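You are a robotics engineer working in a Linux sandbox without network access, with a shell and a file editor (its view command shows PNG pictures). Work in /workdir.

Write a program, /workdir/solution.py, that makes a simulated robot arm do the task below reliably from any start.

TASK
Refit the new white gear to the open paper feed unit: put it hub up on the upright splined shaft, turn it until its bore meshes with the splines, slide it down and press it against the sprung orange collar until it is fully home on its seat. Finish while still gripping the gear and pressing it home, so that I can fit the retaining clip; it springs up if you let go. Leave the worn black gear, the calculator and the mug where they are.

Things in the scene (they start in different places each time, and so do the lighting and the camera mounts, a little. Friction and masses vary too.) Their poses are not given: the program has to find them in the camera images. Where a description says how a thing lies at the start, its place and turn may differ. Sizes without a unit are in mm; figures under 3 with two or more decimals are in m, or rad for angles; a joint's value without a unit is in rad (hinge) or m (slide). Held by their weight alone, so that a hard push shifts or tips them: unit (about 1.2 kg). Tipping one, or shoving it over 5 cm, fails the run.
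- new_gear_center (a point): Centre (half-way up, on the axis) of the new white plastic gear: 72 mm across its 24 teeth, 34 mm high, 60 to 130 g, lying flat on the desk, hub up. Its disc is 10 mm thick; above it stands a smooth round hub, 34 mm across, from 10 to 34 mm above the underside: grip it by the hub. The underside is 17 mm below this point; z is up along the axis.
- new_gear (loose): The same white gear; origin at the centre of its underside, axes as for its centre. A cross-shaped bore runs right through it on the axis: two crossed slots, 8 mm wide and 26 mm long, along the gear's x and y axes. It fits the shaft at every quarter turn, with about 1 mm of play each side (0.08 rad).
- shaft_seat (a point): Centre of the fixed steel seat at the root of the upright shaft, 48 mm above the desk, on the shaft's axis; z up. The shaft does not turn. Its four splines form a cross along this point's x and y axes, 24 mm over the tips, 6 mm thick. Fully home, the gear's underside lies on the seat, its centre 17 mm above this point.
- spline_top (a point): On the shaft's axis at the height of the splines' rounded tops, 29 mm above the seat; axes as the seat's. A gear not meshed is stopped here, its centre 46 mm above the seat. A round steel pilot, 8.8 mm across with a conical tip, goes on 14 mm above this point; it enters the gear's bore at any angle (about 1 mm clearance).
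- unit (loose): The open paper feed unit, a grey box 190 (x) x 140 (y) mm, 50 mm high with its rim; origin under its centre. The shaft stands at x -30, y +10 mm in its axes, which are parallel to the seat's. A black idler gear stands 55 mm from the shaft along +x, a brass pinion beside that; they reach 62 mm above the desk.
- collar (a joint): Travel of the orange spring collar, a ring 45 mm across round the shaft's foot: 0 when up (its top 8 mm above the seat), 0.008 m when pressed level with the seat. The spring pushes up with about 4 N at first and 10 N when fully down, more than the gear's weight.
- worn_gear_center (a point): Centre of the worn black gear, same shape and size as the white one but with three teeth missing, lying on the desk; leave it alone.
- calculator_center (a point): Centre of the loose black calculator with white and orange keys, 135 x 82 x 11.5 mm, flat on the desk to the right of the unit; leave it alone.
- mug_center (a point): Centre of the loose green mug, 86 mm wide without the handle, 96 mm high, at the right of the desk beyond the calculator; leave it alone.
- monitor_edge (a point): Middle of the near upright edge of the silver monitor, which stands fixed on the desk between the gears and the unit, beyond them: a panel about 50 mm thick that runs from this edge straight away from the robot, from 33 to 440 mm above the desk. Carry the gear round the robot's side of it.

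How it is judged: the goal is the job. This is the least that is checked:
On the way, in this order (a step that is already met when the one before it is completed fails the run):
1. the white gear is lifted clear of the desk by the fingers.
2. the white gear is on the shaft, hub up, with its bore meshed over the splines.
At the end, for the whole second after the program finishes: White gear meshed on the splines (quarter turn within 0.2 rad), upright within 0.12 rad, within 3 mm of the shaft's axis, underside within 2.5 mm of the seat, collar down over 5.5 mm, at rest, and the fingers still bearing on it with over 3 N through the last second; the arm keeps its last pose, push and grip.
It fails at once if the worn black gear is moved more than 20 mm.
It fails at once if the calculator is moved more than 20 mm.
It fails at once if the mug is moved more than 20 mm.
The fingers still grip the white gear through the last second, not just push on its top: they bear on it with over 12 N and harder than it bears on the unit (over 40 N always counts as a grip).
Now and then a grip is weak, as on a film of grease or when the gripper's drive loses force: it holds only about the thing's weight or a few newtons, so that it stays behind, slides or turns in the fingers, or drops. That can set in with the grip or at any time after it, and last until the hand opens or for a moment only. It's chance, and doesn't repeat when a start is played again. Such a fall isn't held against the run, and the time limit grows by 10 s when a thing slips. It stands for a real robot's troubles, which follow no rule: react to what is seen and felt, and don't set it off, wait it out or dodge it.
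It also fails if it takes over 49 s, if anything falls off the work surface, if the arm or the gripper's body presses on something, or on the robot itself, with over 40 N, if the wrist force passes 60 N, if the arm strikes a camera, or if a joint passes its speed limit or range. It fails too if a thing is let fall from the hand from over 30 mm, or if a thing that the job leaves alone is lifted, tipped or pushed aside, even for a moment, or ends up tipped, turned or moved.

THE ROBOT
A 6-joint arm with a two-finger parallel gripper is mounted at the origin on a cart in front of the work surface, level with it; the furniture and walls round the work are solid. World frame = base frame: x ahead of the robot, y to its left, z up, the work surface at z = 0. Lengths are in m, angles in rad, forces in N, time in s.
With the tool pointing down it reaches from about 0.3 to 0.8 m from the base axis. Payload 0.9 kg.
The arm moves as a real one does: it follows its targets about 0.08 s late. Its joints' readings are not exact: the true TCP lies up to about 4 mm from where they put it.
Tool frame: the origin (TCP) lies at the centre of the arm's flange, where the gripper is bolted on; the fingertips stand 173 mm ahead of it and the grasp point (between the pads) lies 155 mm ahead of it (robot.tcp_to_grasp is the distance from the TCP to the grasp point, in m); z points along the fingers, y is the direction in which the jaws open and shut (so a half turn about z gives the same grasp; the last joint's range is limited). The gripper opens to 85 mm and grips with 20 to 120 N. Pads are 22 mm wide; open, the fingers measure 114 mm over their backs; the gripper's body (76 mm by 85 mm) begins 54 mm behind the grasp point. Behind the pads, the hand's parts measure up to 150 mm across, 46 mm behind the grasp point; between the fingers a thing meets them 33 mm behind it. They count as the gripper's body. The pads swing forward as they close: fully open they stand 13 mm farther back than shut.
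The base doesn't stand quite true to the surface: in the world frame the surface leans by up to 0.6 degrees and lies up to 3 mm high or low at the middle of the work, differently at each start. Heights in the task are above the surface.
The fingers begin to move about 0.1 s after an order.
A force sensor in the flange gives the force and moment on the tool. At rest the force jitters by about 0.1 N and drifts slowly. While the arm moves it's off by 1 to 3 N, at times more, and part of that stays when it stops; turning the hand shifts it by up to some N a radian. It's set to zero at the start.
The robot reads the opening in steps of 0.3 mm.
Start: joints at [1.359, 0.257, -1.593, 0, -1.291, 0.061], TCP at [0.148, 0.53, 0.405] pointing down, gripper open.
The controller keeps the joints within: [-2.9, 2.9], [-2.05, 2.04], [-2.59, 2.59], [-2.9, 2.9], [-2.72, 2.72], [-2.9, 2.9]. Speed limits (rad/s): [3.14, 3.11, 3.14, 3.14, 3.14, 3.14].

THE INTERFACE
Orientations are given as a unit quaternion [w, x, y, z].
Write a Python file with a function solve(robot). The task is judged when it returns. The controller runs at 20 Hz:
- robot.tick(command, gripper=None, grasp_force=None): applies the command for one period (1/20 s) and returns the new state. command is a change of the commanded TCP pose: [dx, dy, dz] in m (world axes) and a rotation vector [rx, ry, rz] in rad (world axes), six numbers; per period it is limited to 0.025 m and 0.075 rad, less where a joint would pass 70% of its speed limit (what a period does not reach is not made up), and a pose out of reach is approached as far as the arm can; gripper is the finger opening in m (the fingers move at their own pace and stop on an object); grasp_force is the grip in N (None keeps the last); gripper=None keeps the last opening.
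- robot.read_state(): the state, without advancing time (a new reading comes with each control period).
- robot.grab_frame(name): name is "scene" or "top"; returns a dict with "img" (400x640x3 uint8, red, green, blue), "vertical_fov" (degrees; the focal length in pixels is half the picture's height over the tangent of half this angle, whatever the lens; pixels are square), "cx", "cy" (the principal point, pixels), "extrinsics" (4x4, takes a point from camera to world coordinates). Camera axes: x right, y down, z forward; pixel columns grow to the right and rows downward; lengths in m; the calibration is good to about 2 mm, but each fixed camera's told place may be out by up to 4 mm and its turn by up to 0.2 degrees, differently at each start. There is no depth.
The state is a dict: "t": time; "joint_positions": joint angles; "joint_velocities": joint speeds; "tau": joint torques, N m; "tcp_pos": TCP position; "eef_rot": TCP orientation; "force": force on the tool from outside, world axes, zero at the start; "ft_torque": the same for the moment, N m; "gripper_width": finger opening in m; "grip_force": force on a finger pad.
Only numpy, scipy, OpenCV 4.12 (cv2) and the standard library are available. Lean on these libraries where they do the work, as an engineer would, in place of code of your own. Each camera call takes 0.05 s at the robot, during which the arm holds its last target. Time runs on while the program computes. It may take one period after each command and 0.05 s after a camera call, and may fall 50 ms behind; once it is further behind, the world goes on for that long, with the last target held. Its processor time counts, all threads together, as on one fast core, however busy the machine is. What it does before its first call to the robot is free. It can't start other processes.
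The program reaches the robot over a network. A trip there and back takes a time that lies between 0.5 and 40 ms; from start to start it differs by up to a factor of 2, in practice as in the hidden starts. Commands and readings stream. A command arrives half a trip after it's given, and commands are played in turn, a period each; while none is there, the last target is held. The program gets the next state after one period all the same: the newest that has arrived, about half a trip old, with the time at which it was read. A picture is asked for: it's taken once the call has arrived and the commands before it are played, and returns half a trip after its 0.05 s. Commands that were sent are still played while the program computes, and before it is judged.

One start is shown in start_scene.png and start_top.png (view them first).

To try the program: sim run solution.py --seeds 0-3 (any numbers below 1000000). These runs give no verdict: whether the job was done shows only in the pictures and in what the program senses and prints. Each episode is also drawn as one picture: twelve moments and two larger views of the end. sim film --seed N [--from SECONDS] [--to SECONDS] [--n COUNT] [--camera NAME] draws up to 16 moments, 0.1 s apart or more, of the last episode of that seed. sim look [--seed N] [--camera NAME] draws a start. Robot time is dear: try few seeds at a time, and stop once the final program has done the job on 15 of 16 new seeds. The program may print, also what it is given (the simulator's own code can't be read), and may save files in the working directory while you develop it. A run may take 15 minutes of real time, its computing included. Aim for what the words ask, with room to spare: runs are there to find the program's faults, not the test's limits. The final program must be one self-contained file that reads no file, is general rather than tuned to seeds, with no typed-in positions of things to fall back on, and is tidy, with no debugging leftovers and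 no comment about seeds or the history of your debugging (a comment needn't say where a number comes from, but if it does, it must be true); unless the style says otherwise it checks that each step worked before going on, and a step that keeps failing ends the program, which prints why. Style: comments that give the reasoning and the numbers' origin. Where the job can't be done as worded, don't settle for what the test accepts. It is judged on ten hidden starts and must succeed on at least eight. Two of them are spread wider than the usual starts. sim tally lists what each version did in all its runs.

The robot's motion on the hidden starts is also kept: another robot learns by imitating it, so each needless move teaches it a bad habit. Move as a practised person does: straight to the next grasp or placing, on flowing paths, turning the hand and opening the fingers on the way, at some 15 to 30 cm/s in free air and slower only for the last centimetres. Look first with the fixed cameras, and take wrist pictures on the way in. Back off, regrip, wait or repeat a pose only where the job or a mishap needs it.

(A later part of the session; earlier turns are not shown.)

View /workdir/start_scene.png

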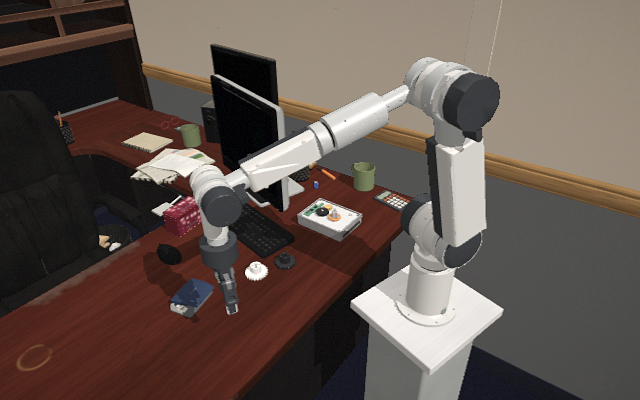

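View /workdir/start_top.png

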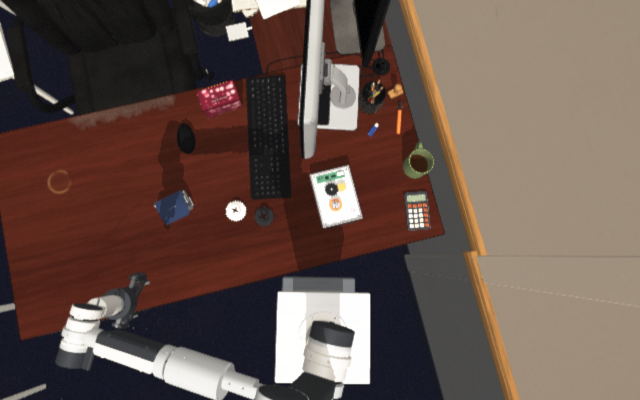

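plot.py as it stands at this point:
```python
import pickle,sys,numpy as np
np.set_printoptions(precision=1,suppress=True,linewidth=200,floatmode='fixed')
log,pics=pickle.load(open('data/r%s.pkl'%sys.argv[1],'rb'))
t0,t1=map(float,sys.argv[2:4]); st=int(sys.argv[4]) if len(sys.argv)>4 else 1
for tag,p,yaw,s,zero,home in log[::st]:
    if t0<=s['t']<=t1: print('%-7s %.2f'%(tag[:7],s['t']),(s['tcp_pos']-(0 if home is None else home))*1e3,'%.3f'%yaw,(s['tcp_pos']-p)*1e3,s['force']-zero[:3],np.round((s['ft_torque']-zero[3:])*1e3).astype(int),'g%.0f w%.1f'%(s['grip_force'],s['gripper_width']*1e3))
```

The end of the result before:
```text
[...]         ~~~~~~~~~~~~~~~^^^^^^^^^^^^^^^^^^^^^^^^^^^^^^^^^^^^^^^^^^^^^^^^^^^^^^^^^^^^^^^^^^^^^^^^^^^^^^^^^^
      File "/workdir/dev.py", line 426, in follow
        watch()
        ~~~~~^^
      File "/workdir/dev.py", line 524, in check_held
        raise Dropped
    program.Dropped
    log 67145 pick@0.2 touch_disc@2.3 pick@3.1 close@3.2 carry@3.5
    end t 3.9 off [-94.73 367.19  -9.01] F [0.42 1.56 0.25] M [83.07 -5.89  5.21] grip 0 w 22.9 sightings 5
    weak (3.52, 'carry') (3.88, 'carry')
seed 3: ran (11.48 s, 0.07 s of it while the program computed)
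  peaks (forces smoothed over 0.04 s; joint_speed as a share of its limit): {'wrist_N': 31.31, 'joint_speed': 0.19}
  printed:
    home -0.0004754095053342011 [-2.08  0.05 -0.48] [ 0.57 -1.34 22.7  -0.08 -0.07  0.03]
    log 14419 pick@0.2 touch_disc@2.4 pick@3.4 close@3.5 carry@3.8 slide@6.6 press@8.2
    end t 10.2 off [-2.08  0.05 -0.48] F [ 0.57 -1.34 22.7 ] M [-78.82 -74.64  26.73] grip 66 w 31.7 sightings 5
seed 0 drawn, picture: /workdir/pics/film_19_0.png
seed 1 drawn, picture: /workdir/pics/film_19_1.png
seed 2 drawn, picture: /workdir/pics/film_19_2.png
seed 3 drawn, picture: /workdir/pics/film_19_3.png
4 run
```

```bash
cd /workdir; python3 plot.py 75640 2.3 10;  python3 plot.py 67145 2.8 4
```

View /workdir/pics/film_19_0.png

```text
pick    2.33 [585.7 419.8 220.7] -0.675 [ 1.0 -1.1 15.4] [ 5.7 -1.7 -0.4] [ -89 -178  -33] g0 w56.1
pick    2.38 [585.9 420.0 211.3] -0.675 [ 1.2 -0.9 12.9] [ 4.6 -3.1 -1.0] [ -70 -158  -33] g0 w56.1
pick    2.43 [585.9 420.0 203.5] -0.675 [ 1.1 -1.0 10.2] [ 5.1 -2.7 -0.9] [ -91 -168  -43] g0 w56.1
pick    2.48 [585.8 419.9 197.3] -0.675 [ 1.1 -1.0  7.2] [ 4.7 -3.1 -0.8] [-116 -167  -25] g0 w56.1
pick    2.53 [585.7 419.8 193.0] -0.675 [ 1.0 -1.1  4.7] [ 3.8 -3.0 -0.1] [-102 -161  -41] g0 w56.1
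touch_d 2.58 [585.7 419.8 190.3] -0.675 [ 1.0 -1.1  2.9] [ 5.2 -2.8 -0.3] [-103 -168  -44] g0 w56.1
touch_d 2.63 [585.7 419.9 189.0] -0.675 [ 1.0 -1.1  2.4] [ 5.0 -2.8 -0.0] [ -83 -187  -26] g0 w56.1
touch_d 2.68 [585.8 419.9 188.5] -0.675 [ 1.1 -1.0  2.7] [ 5.0 -2.9 -0.0] [-114 -191  -27] g0 w56.1
touch_d 2.73 [585.9 420.0 188.0] -0.675 [ 1.2 -0.9  3.0] [ 0.1  0.1 -0.1] [  2  16 -18] g0 w56.1
touch_d 2.78 [585.9 420.0 187.3] -0.675 [ 1.2 -0.9  3.1] [ 0.5  0.0 -0.4] [  8  25 -28] g0 w56.1
touch_d 2.83 [585.9 420.0 186.4] -0.675 [ 1.2 -0.9  3.0] [0.2 0.1 0.3] [  9  23 -19] g0 w56.1
touch_d 2.88 [585.8 420.0 185.3] -0.675 [ 1.1 -1.0  2.7] [ 0.1 -0.4  0.2] [ -2  12 -11] g0 w56.1
touch_d 2.93 [585.6 420.1 184.2] -0.675 [ 0.9 -0.8  2.4] [0.3 0.1 0.1] [ -1  15 -16] g0 w56.1
touch_d 2.98 [585.4 420.3 183.2] -0.675 [ 0.7 -0.6  2.2] [ 0.2 -0.1  0.3] [13 12 -2] g0 w56.1
touch_d 3.03 [585.2 420.5 182.2] -0.675 [ 0.5 -0.4  2.0] [ 0.3 -0.2  0.2] [17  7 -9] g0 w56.1
touch_d 3.08 [585.1 420.7 181.3] -0.675 [ 0.4 -0.3  1.9] [0.6 0.3 0.1] [ 13  13 -31] g0 w56.1
touch_d 3.13 [585.0 420.8 180.8] -0.675 [ 0.3 -0.1  2.2] [-0.6 -1.9 11.7] [-138  306   37] g6 w56.1
touch_d 3.18 [585.0 420.8 180.8] -0.675 [ 0.3 -0.1 -4.5] [-0.4 -2.4 12.1] [-151  322   36] g6 w56.1
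pick    3.23 [585.0 420.8 181.1] -0.675 [ 0.2 -0.2 -4.3] [ 0.6 -0.2 -0.1] [ 11 -19   7] g0 w56.1
close   3.33 [584.6 420.8 182.0] -0.675 [-0.1 -0.1 -3.3] [-1.9  3.5 12.1] [845 588 -26] g6 w50.0
close   3.38 [584.4 421.3 183.2] -0.675 [-0.3  0.4 -2.2] [-2.1  1.3 16.4] [188 292 -35] g13 w43.0
close   3.43 [584.6 421.2 184.2] -0.675 [-0.1  0.2 -1.2] [ 2.6 -4.2 15.4] [-509 -282    8] g13 w35.4
close   3.48 [584.7 421.2 184.7] -0.675 [-0.0  0.3 -0.7] [ 2.1 -1.1 13.3] [ -25 -217  -16] g62 w31.4
close   3.53 [584.7 421.2 184.7] -0.675 [-0.0  0.3 -0.6] [ 1.2  0.4 10.3] [274 -44 -31] g61 w31.4
carry   3.63 [135.8 405.4 -45.8] -0.675 [-0.0  0.3 -2.8] [1.1 0.0 9.7] [ 186 -116  -22] g61 w31.4
carry   3.68 [135.7 405.4 -45.7] -0.675 [-0.1  0.3 -4.9] [0.4 0.9 0.4] [110 -38 -18] g60 w31.4
carry   3.73 [135.2 405.0 -45.1] -0.674 [-0.5  0.2 -7.9] [-0.1  0.3 -1.7] [-1 13 -2] g60 w31.4
carry   3.78 [134.8 404.7 -42.9] -0.674 [ -0.7   0.5 -11.7] [ 0.0 -0.4 -1.7] [ -6   6 -26] g60 w31.4
carry   3.83 [134.4 404.4 -38.2] -0.672 [ -0.7   1.5 -14.7] [ 0.2 -0.2 -2.0] [ 17  35 -10] g60 w31.4
carry   3.88 [134.0 404.2 -30.6] -0.669 [ -0.3   3.7 -16.3] [ 0.6 -0.1 -2.4] [  1  10 -30] g60 w31.4
carry   3.93 [133.4 403.3 -20.6] -0.665 [  0.5   7.1 -16.6] [-0.6  1.4 -2.4] [93  8 11] g60 w31.4
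carry   3.98 [132.2 400.6  -9.7] -0.658 [  1.6  11.0 -16.7] [-0.4  1.4 -0.4] [108  -6 -22] g60 w31.4
carry   4.03 [130.3 395.5   1.5] -0.650 [  2.7  14.6 -16.0] [-0.5  1.7 -0.2] [ 86   8 -15] g60 w31.4
carry   4.08 [127.8 388.0  12.5] -0.640 [  3.5  17.3 -13.9] [ 0.4  0.1 -0.4] [ 98   2 -23] g60 w31.4
carry   4.13 [124.7 378.6  22.7] -0.628 [  4.1  19.0 -11.3] [ 0.1 -1.2 -0.4] [61 28 -7] g60 w31.4
carry   4.18 [121.2 367.9  31.6] -0.615 [ 4.7 20.1 -8.7] [ 0.3 -0.3 -0.3] [58  8 -9] g60 w31.4
carry   4.23 [117.4 356.2  39.1] -0.601 [ 4.9 20.6 -6.6] [-0.1 -0.1  0.2] [22  4 -6] g60 w31.4
carry   4.28 [113.1 343.7  45.2] -0.586 [ 4.8 20.7 -5.1] [-0.6  0.7 -0.4] [16 43 -9] g60 w31.4
carry   4.33 [108.9 331.2  50.2] -0.571 [ 4.9 20.8 -4.0] [-1.1  0.9 -0.5] [40 30 -6] g60 w31.4
carry   4.38 [104.8 318.4  54.3] -0.554 [ 5.0 20.9 -3.2] [-2.0  1.8 -0.8] [39 57 -8] g60 w31.4
carry   4.43 [100.5 305.6  57.9] -0.537 [ 5.1 21.0 -2.5] [-1.3  1.3 -0.6] [48 50 -8] g60 w31.4
carry   4.48 [ 96.2 292.6  60.9] -0.519 [ 5.2 21.1 -2.0] [-1.0  1.9 -1.2] [59 81  7] g60 w31.4
carry   4.53 [ 91.9 279.6  63.6] -0.501 [ 5.3 21.1 -1.6] [-0.4  2.3 -1.4] [51 46  4] g60 w31.4
carry   4.58 [ 87.6 266.5  65.9] -0.483 [ 5.4 21.1 -1.3] [-0.7  1.2 -0.9] [38 57  7] g60 w31.4
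carry   4.63 [ 83.3 253.4  68.1] -0.465 [ 5.4 21.1 -1.1] [-0.5  1.8 -1.0] [35 64 -1] g60 w31.4
carry   4.68 [ 78.9 240.2  70.0] -0.447 [ 5.5 21.1 -1.0] [-1.8 -0.2 -0.0] [59 53  9] g60 w31.4
carry   4.73 [ 74.6 227.1  71.9] -0.429 [ 5.5 21.1 -1.0] [-0.8  1.0 -0.1] [65 66  9] g60 w31.4
carry   4.78 [ 70.2 214.0  73.7] -0.412 [ 5.6 21.1 -1.0] [-2.1  1.2 -1.1] [63 79 -5] g60 w31.4
carry   4.83 [ 65.9 200.8  75.6] -0.395 [ 5.6 21.1 -1.0] [-1.6  1.7 -1.3] [ 79  73 -14] g60 w31.4
carry   4.88 [ 61.5 187.7  77.4] -0.378 [ 5.6 21.1 -1.0] [-1.3  1.2 -0.2] [73 80 27] g60 w31.4
carry   4.93 [ 57.1 174.5  79.3] -0.363 [ 5.7 21.1 -0.9] [-1.1  3.0 -0.5] [78 84 12] g60 w31.4
carry   4.98 [ 52.8 161.4  81.1] -0.348 [ 5.7 21.1 -0.9] [-1.0  1.8 -0.1] [70 72 20] g60 w31.4
carry   5.03 [ 48.4 148.3  82.9] -0.334 [ 5.8 21.1 -0.8] [-1.6  1.8 -1.2] [92 79 12] g60 w31.4
carry   5.08 [ 44.1 135.1  84.6] -0.322 [ 5.9 21.1 -0.7] [-2.3  2.1 -1.8] [ 72 114   8] g60 w31.4
carry   5.13 [ 39.7 121.9  86.3] -0.311 [ 5.9 21.1 -0.6] [-3.7  1.8 -2.2] [ 77 121  27] g60 w31.4
carry   5.18 [ 35.4 108.8  87.9] -0.301 [ 6.0 21.1 -0.4] [-2.6  0.7 -1.4] [ 74 113  -6] g60 w31.4
carry   5.23 [31.0 95.6 89.5] -0.293 [ 6.0 21.1 -0.2] [-2.1  1.4 -0.9] [90 99 -5] g60 w31.4
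carry   5.28 [26.6 82.4 90.8] -0.286 [ 6.1 21.1  0.1] [-1.9  1.8 -1.2] [ 85 104  19] g60 w31.4
carry   5.33 [22.3 69.2 92.0] -0.282 [ 6.2 21.1  0.6] [-2.7  2.3 -1.1] [112 119  -1] g60 w31.4
carry   5.38 [17.9 56.0 93.0] -0.279 [ 6.0 20.5  1.3] [-2.8  2.8 -0.6] [ 62 112   5] g60 w31.4
carry   5.43 [13.7 43.2 93.5] -0.278 [ 5.4 18.5  2.5] [-3.0  1.9 -0.8] [ 43 113  40] g60 w31.4
carry   5.48 [ 9.8 31.4 93.5] -0.278 [ 4.6 15.8  4.1] [-3.3  1.1 -0.3] [ 43 129  25] g60 w31.4
carry   5.53 [ 6.5 21.2 92.5] -0.278 [ 3.7 12.7  6.1] [-2.8  1.3  0.2] [ 21 130   3] g60 w31.4
carry   5.58 [ 3.9 13.1 90.3] -0.278 [2.6 9.1 8.3] [-3.6  1.4  0.5] [-10 146  26] g60 w31.4
carry   5.63 [ 2.1  7.1 86.7] -0.278 [ 1.7  5.8 10.9] [-3.8  1.9 -1.0] [ -2 154  18] g60 w31.4
carry   5.68 [ 0.9  3.3 82.2] -0.278 [ 0.8  3.0 13.6] [-2.5  1.8  1.0] [ 17 126  17] g60 w31.4
carry   5.73 [ 0.3  1.3 76.0] -0.278 [ 0.3  1.3 13.0] [-2.1  1.2  1.0] [ 28 112  20] g60 w31.4
carry   5.78 [-0.0  0.7 69.3] -0.278 [-0.0  0.7 10.1] [-2.6  1.1 -0.4] [ 39 113   9] g60 w31.4
carry   5.83 [-0.2  0.7 63.3] -0.278 [-0.2  0.7  6.3] [-2.5  1.8 -1.5] [ 92 122 -10] g60 w31.4
carry   5.88 [-0.2  0.7 59.3] -0.278 [-0.2  0.7  3.5] [-2.7  1.6 -0.7] [ 88 115  26] g60 w31.4
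carry   5.93 [-0.2  0.7 57.0] -0.278 [-0.2  0.7  2.4] [-2.4  2.3 -0.7] [ 75 121  20] g60 w31.4
carry   5.98 [ 0.0  0.8 55.8] -0.278 [0.0 0.8 2.4] [-2.8  2.2 -0.3] [ 82 137   9] g60 w31.4
carry   6.03 [ 0.1  0.8 54.9] -0.278 [0.1 0.8 2.7] [-2.6  2.3 -0.4] [ 83 102  19] g60 w31.4
carry   6.08 [ 0.2  0.8 53.9] -0.278 [0.2 0.8 2.9] [-2.7  2.6 -0.7] [ 79 108  18] g60 w31.4
carry   6.13 [ 0.2  0.7 52.7] -0.278 [0.2 0.7 2.9] [-3.1  2.2 -0.6] [ 80 102  13] g60 w31.4
slide   6.18 [ 0.1  0.6 51.4] -0.278 [0.1 0.6 2.8] [-0.1 -0.1  0.3] [24 -9  6] g60 w31.4
slide   6.23 [ 0.1  0.5 50.0] -0.278 [0.1 0.5 2.6] [-0.2 -0.4  0.1] [-12 -14  11] g60 w31.4
slide   6.28 [ 0.1  0.4 48.8] -0.278 [0.1 0.4 2.4] [-0.5 -0.1 -0.2] [ 2 -6 10] g60 w31.4
slide   6.33 [ 0.1  0.3 47.5] -0.278 [0.1 0.3 2.3] [-0.1 -0.2  0.1] [12 -4  5] g60 w31.4
slide   6.38 [ 0.1  0.2 46.3] -0.278 [0.1 0.2 2.3] [ 0.1 -0.1  0.0] [10  0 -1] g60 w31.4
slide   6.43 [ 0.0  0.2 45.2] -0.278 [0.0 0.2 2.3] [-0.2 -0.2  0.1] [ 9 -9 -5] g60 w31.4
slide   6.48 [ 0.0  0.1 44.0] -0.278 [0.0 0.1 2.2] [-0.3 -0.2  0.1] [ 1  6 11] g60 w31.4
slide   6.53 [ 0.1  0.1 42.8] -0.278 [0.1 0.1 2.2] [-0.3 -0.5  0.3] [ 4  4 -8] g60 w31.4
slide   6.58 [ 0.0  0.1 41.6] -0.278 [0.0 0.1 2.2] [-0.1 -0.2  0.2] [  3 -10  10] g60 w31.4
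slide   6.63 [ 0.0  0.1 40.4] -0.278 [0.0 0.1 2.2] [-0.2  0.0  0.2] [  3   7 -17] g60 w31.4
slide   6.68 [ 0.0  0.1 39.3] -0.278 [0.0 0.1 2.2] [ 0.5 -0.1  0.2] [ 12   7 -10] g60 w31.4
slide   6.73 [ 0.0  0.1 38.1] -0.278 [0.0 0.1 2.2] [0.0 0.0 0.3] [53  9  2] g60 w31.4
slide   6.78 [ 0.0  0.1 36.9] -0.278 [0.0 0.1 2.1] [-0.5  0.4  0.1] [82 44 -2] g60 w31.4
slide   6.83 [-0.0  0.2 35.8] -0.278 [0.0 0.0 2.0] [-0.5  0.6  0.3] [141  20  12] g60 w31.4
slide   6.88 [-0.1  0.2 34.6] -0.278 [ 0.0 -0.1  1.8] [-0.3  0.9  0.4] [168  63  -6] g60 w31.4
slide   6.93 [-0.1  0.2 33.7] -0.278 [ 0.0 -0.3  1.6] [-0.4  1.0  0.6] [203  68   1] g60 w31.4
slide   6.98 [-0.1  0.1 32.8] -0.278 [ 0.1 -0.6  1.5] [-0.5  1.0  0.5] [204  92   1] g60 w31.4
slide   7.03 [-0.2  0.1 32.1] -0.278 [ 0.2 -0.8  1.4] [-0.2  0.4  0.2] [201  85 -12] g60 w31.4
slide   7.08 [-0.3  0.1 31.4] -0.278 [ 0.2 -1.1  1.4] [-0.2  0.9  0.2] [212  87 -13] g60 w31.4
slide   7.13 [-0.4  0.1 30.8] -0.278 [ 0.2 -1.3  1.4] [-0.7  1.1  0.5] [203  69  10] g60 w31.4
slide   7.18 [-0.4  0.2 30.1] -0.278 [ 0.2 -1.5  1.4] [-0.6  0.8  0.5] [142  54   2] g60 w31.4
slide   7.23 [-0.5  0.4 29.5] -0.278 [ 0.2 -1.5  1.5] [ 0.1  0.3 -0.0] [31  3 -3] g60 w31.4
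slide   7.28 [-0.6  0.7 28.8] -0.278 [ 0.1 -1.1  1.6] [ 0.4  0.0 -0.0] [  5 -12   1] g60 w31.4
slide   7.33 [-0.6  1.0 28.1] -0.278 [ 0.1 -0.8  1.9] [ 0.1 -0.3 -0.1] [ 1 13  6] g60 w31.4
slide   7.38 [-0.6  1.2 27.2] -0.278 [ 0.1 -0.6  2.2] [ 0.2 -0.4  0.2] [-13  11  -3] g60 w31.4
slide   7.43 [-0.6  1.4 26.1] -0.278 [ 0.1 -0.4  2.2] [ 0.1 -0.2 -0.0] [-20  -3  11] g60 w31.4
slide   7.48 [-0.6  1.6 24.9] -0.278 [ 0.1 -0.3  2.2] [ 0.4 -0.1 -0.2] [-15   1  -6] g60 w31.4
slide   7.53 [-0.6  1.7 23.7] -0.278 [ 0.0 -0.2  2.1] [ 0.3  0.1 -0.0] [ 17 -18 -21] g60 w31.4
slide   7.58 [-0.7  1.8 22.5] -0.278 [ 0.0 -0.1  2.0] [ 0.6 -0.0 -0.1] [ 1 11 -4] g60 w31.4
slide   7.63 [-0.7  1.8 21.4] -0.278 [ 0.0 -0.0  2.0] [ 0.2 -0.0 -0.0] [12  5 -2] g60 w31.4
slide   7.68 [-0.7  1.9 20.3] -0.278 [0.0 0.0 2.0] [-0.2 -0.1  0.1] [12 -3 10] g60 w31.4
slide   7.73 [-0.7  1.9 19.2] -0.278 [0.0 0.1 2.1] [0.2 0.4 0.0] [ 9 -1 -8] g60 w31.4
press   7.78 [-0.7  2.0 18.0] -0.278 [0.0 0.1 2.2] [ 0.4  0.4 -0.4] [14 -5  5] g60 w31.4
press   7.83 [-0.7  2.0 16.8] -0.278 [0.0 0.1 2.3] [0.1 0.1 0.3] [ -5 -10   9] g60 w31.4
press   7.88 [-0.7  2.0 15.6] -0.278 [0.0 0.1 2.3] [ 0.2 -0.2  0.5] [ -5 -13  -8] g60 w31.4
press   7.93 [-0.7  2.0 14.2] -0.278 [0.0 0.1 2.3] [0.3 0.4 0.1] [13 -4 -7] g60 w31.4
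press   7.98 [-0.7  2.0 12.9] -0.278 [0.0 0.1 2.3] [-0.2 -0.4 -0.0] [-6  7 -2] g60 w31.4
press   8.03 [-0.7  2.0 11.6] -0.278 [0.0 0.1 2.3] [-0.1 -0.4 -0.0] [-3 -9 -2] g60 w31.4
press   8.08 [-0.7  2.0 10.3] -0.278 [-0.0  0.1  2.3] [0.3 0.2 0.1] [-5 -8 11] g60 w31.4
press   8.13 [-0.7  2.0  9.0] -0.278 [-0.0  0.2  2.3] [ 0.1 -0.2 -0.2] [  0  15 -10] g60 w31.4
press   8.18 [-0.6  2.0  7.9] -0.278 [0.1 0.2 2.5] [-1.1 -0.0  4.7] [ 81 255  18] g61 w31.4
press   8.23 [-0.5  2.0  6.8] -0.278 [0.2 0.1 2.2] [-1.2 -0.1  5.9] [ 71 299   7] g61 w31.4
press   8.28 [-0.5  2.0  5.9] -0.278 [0.3 0.1 1.9] [-1.3 -0.0  6.0] [109 313   7] g61 w31.4
press   8.33 [-0.6  2.0  5.1] -0.278 [0.3 0.1 1.9] [-1.3 -0.6  6.9] [145 315   8] g61 w31.4
press   8.38 [-0.6  2.0  4.4] -0.278 [0.4 0.1 1.9] [-1.7  0.1  7.4] [159 352  -1] g61 w31.4
press   8.43 [-0.6  2.0  3.9] -0.278 [0.4 0.1 2.0] [-1.6 -1.6  7.7] [-142  329    2] g61 w31.4
press   8.48 [-0.7  2.1  3.3] -0.278 [0.5 0.1 2.0] [-1.2 -1.9  8.2] [-220  306   11] g61 w31.4
press   8.53 [-0.7  2.1  2.7] -0.278 [0.5 0.2 2.1] [-1.1 -1.3  8.3] [-203  288    2] g61 w31.4
press   8.58 [-0.8  2.1  2.1] -0.278 [0.5 0.2 2.1] [-1.1 -1.2  8.5] [-151  330    1] g61 w31.4
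press   8.63 [-0.8  2.0  1.6] -0.278 [0.6 0.2 2.2] [-1.1 -1.7  8.7] [-139  320   13] g62 w31.4
press   8.68 [-0.8  2.0  1.0] -0.278 [0.6 0.3 2.2] [-1.3 -1.4  9.2] [-122  330   16] g62 w31.4
press   8.73 [-0.8  2.1  0.6] -0.278 [0.7 0.3 2.4] [-3.0 -1.0 19.6] [-46 808  18] g64 w31.4
press   8.78 [-0.8  2.1  0.6] -0.278 [1.0 0.3 2.4] [-4.0 -0.7 24.9] [ 17 983 -12] g65 w31.4
press   8.83 [-0.8  2.0  0.6] -0.278 [1.2 0.3 2.3] [-4.1 -0.9 25.1] [ 25 961  -4] g65 w31.4
press   8.88 [-0.8  2.0  0.6] -0.278 [1.5 0.3 2.2] [-4.1 -0.9 24.9] [ 11 971   4] g65 w31.4
press   8.93 [-0.8  2.0  0.6] -0.278 [1.7 0.3 2.1] [-3.9 -0.7 26.0] [ 20 895  -5] g65 w31.4
press   8.98 [-0.8  2.1  0.5] -0.278 [1.9 0.3 2.0] [-4.0 -0.7 29.1] [ 56 936  13] g65 w31.4
press   9.03 [-0.9  2.0  0.5] -0.278 [2.2 0.3 1.9] [-3.5 -0.5 30.8] [ 68 897  13] g66 w31.4
press   9.08 [-0.9  2.0  0.5] -0.278 [2.4 0.3 1.7] [-3.7  0.2 32.2] [213 851   1] g66 w31.4
press   9.13 [-0.9  2.1  0.5] -0.278 [2.6 0.2 1.5] [-2.4 -0.5 29.7] [ 62 653   1] g66 w31.4
press   9.18 [-1.0  2.1  0.5] -0.278 [2.6 0.3 1.4] [-1.3 -1.0 27.3] [-26 430   3] g65 w31.4
press   9.23 [-1.2  2.1  0.6] -0.278 [2.6 0.3 1.3] [-0.2 -1.2 25.1] [-71 208 -16] g65 w31.4
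press   9.28 [-1.2  2.1  0.6] -0.278 [2.6 0.3 1.2] [ 0.7 -1.2 23.9] [-67  86   1] g65 w31.4
press   9.33 [-1.3  2.1  0.6] -0.278 [2.5 0.3 1.2] [ 1.1 -1.1 23.0] [-64   0   6] g64 w31.4
press   9.38 [-1.3  2.1  0.6] -0.278 [2.5 0.3 1.2] [ 1.5 -1.0 22.4] [-67 -40 -17] g64 w31.4
press   9.43 [-1.3  2.1  0.6] -0.278 [2.5 0.3 1.1] [ 1.6 -1.4 22.3] [-66 -70 -23] g64 w31.4
press   9.48 [-1.3  2.1  0.6] -0.278 [2.5 0.3 1.1] [ 1.5 -1.2 22.3] [-65 -90 -16] g64 w31.4
press   9.53 [-1.3  2.1  0.6] -0.278 [2.5 0.3 1.0] [ 1.6 -1.3 22.1] [-76 -59 -12] g64 w31.4
press   9.58 [-1.3  2.1  0.6] -0.278 [2.5 0.4 1.0] [ 1.4 -1.2 22.3] [-54 -59  -7] g64 w31.4
press   9.63 [-1.3  2.1  0.6] -0.278 [2.5 0.4 1.0] [ 1.5 -1.0 22.2] [-73 -69 -24] g64 w31.4
press   9.68 [-1.3  2.1  0.6] -0.278 [2.4 0.4 0.9] [ 1.5 -1.2 22.2] [-73 -66   2] g64 w31.4
touch_d 2.82 [456.7 336.5 180.8] -0.667 [ 0.5 -0.3  1.9] [ 0.2 -0.4 -0.1] [-8  2 24] g0 w56.1
touch_d 2.87 [456.6 336.6 180.0] -0.667 [ 0.3 -0.2  1.8] [-0.1 -0.1  0.1] [-10  15  -7] g0 w56.1
touch_d 2.92 [456.5 336.7 179.1] -0.667 [ 0.3 -0.1  1.8] [ 0.4  0.0 -0.1] [-4  1 23] g0 w56.1
touch_d 2.97 [456.4 336.8 178.3] -0.667 [ 0.2 -0.0  1.7] [ 0.2 -0.3  0.1] [17 -5  9] g0 w56.1
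touch_d 3.02 [456.4 336.9 177.8] -0.667 [0.2 0.0 2.1] [-1.5 -2.7 17.0] [-641  204  -49] g9 w56.1
touch_d 3.07 [456.4 336.9 177.8] -0.667 [ 0.2  0.0 -4.5] [-1.4 -2.7 19.1] [-684  205  -48] g10 w56.1
pick    3.12 [456.3 336.8 178.4] -0.667 [ 0.1 -0.0 -4.0] [ 0.5 -0.3 -0.4] [-18 -13  -6] g0 w56.1
close   3.22 [456.0 336.5 179.6] -0.667 [-0.2 -0.3 -2.7] [ 0.3 -0.5 -0.3] [ 7 -6  5] g0 w50.0
close   3.27 [456.2 336.6 180.3] -0.667 [-0.1 -0.2 -2.0] [ 1.9 -5.9 22.9] [-965 -391    7] g19 w43.0
close   3.32 [456.3 336.6 181.4] -0.667 [ 0.1 -0.2 -1.0] [ 3.0 -5.7 16.5] [-551 -181   21] g15 w35.7
close   3.37 [456.3 336.7 181.9] -0.667 [ 0.1 -0.2 -0.5] [ 2.5 -0.3  8.5] [ 173 -186  -17] g59 w32.3
close   3.42 [456.4 336.7 181.9] -0.667 [ 0.1 -0.1 -0.4] [ 1.2 -0.1  8.5] [222  16  12] g51 w31.4
carry   3.52 [-91.4 371.3 -45.9] -0.667 [ 0.1 -0.1 -2.7] [0.7 0.3 4.1] [267  65  -8] g10 w32.3
carry   3.58 [-91.6 371.2 -45.7] -0.667 [-0.1 -0.2 -4.7] [ 0.8  0.2 -0.8] [ 35 -12 -15] g3 w32.6
carry   3.62 [-91.9 370.9 -44.4] -0.667 [-0.4 -0.3 -7.1] [ 0.4 -0.7 -1.3] [66 11  4] g3 w32.6
carry   3.67 [-92.3 370.6 -41.7] -0.665 [ -0.5  -0.1 -10.3] [ 0.1 -0.9 -1.3] [41 -2  9] g3 w32.6
carry   3.73 [-92.8 370.2 -36.8] -0.663 [ -0.5   0.8 -13.1] [-0.1 -0.7 -1.3] [  9 -20  10] g3 w32.6
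carry   3.77 [-93.3 369.8 -29.5] -0.658 [ -0.2   2.6 -15.0] [-0.4  0.6 -1.5] [-8 -2  0] g3 w32.6
carry   3.83 [-93.9 369.2 -20.0] -0.650 [  0.6   5.9 -15.9] [ 0.3  0.8 -0.9] [56 -1 13] g0 w31.1
carry   3.88 [-94.7 367.2  -9.0] -0.639 [  1.9  10.1 -16.1] [0.4 1.6 0.3] [83 -6  5] g0 w22.9
```

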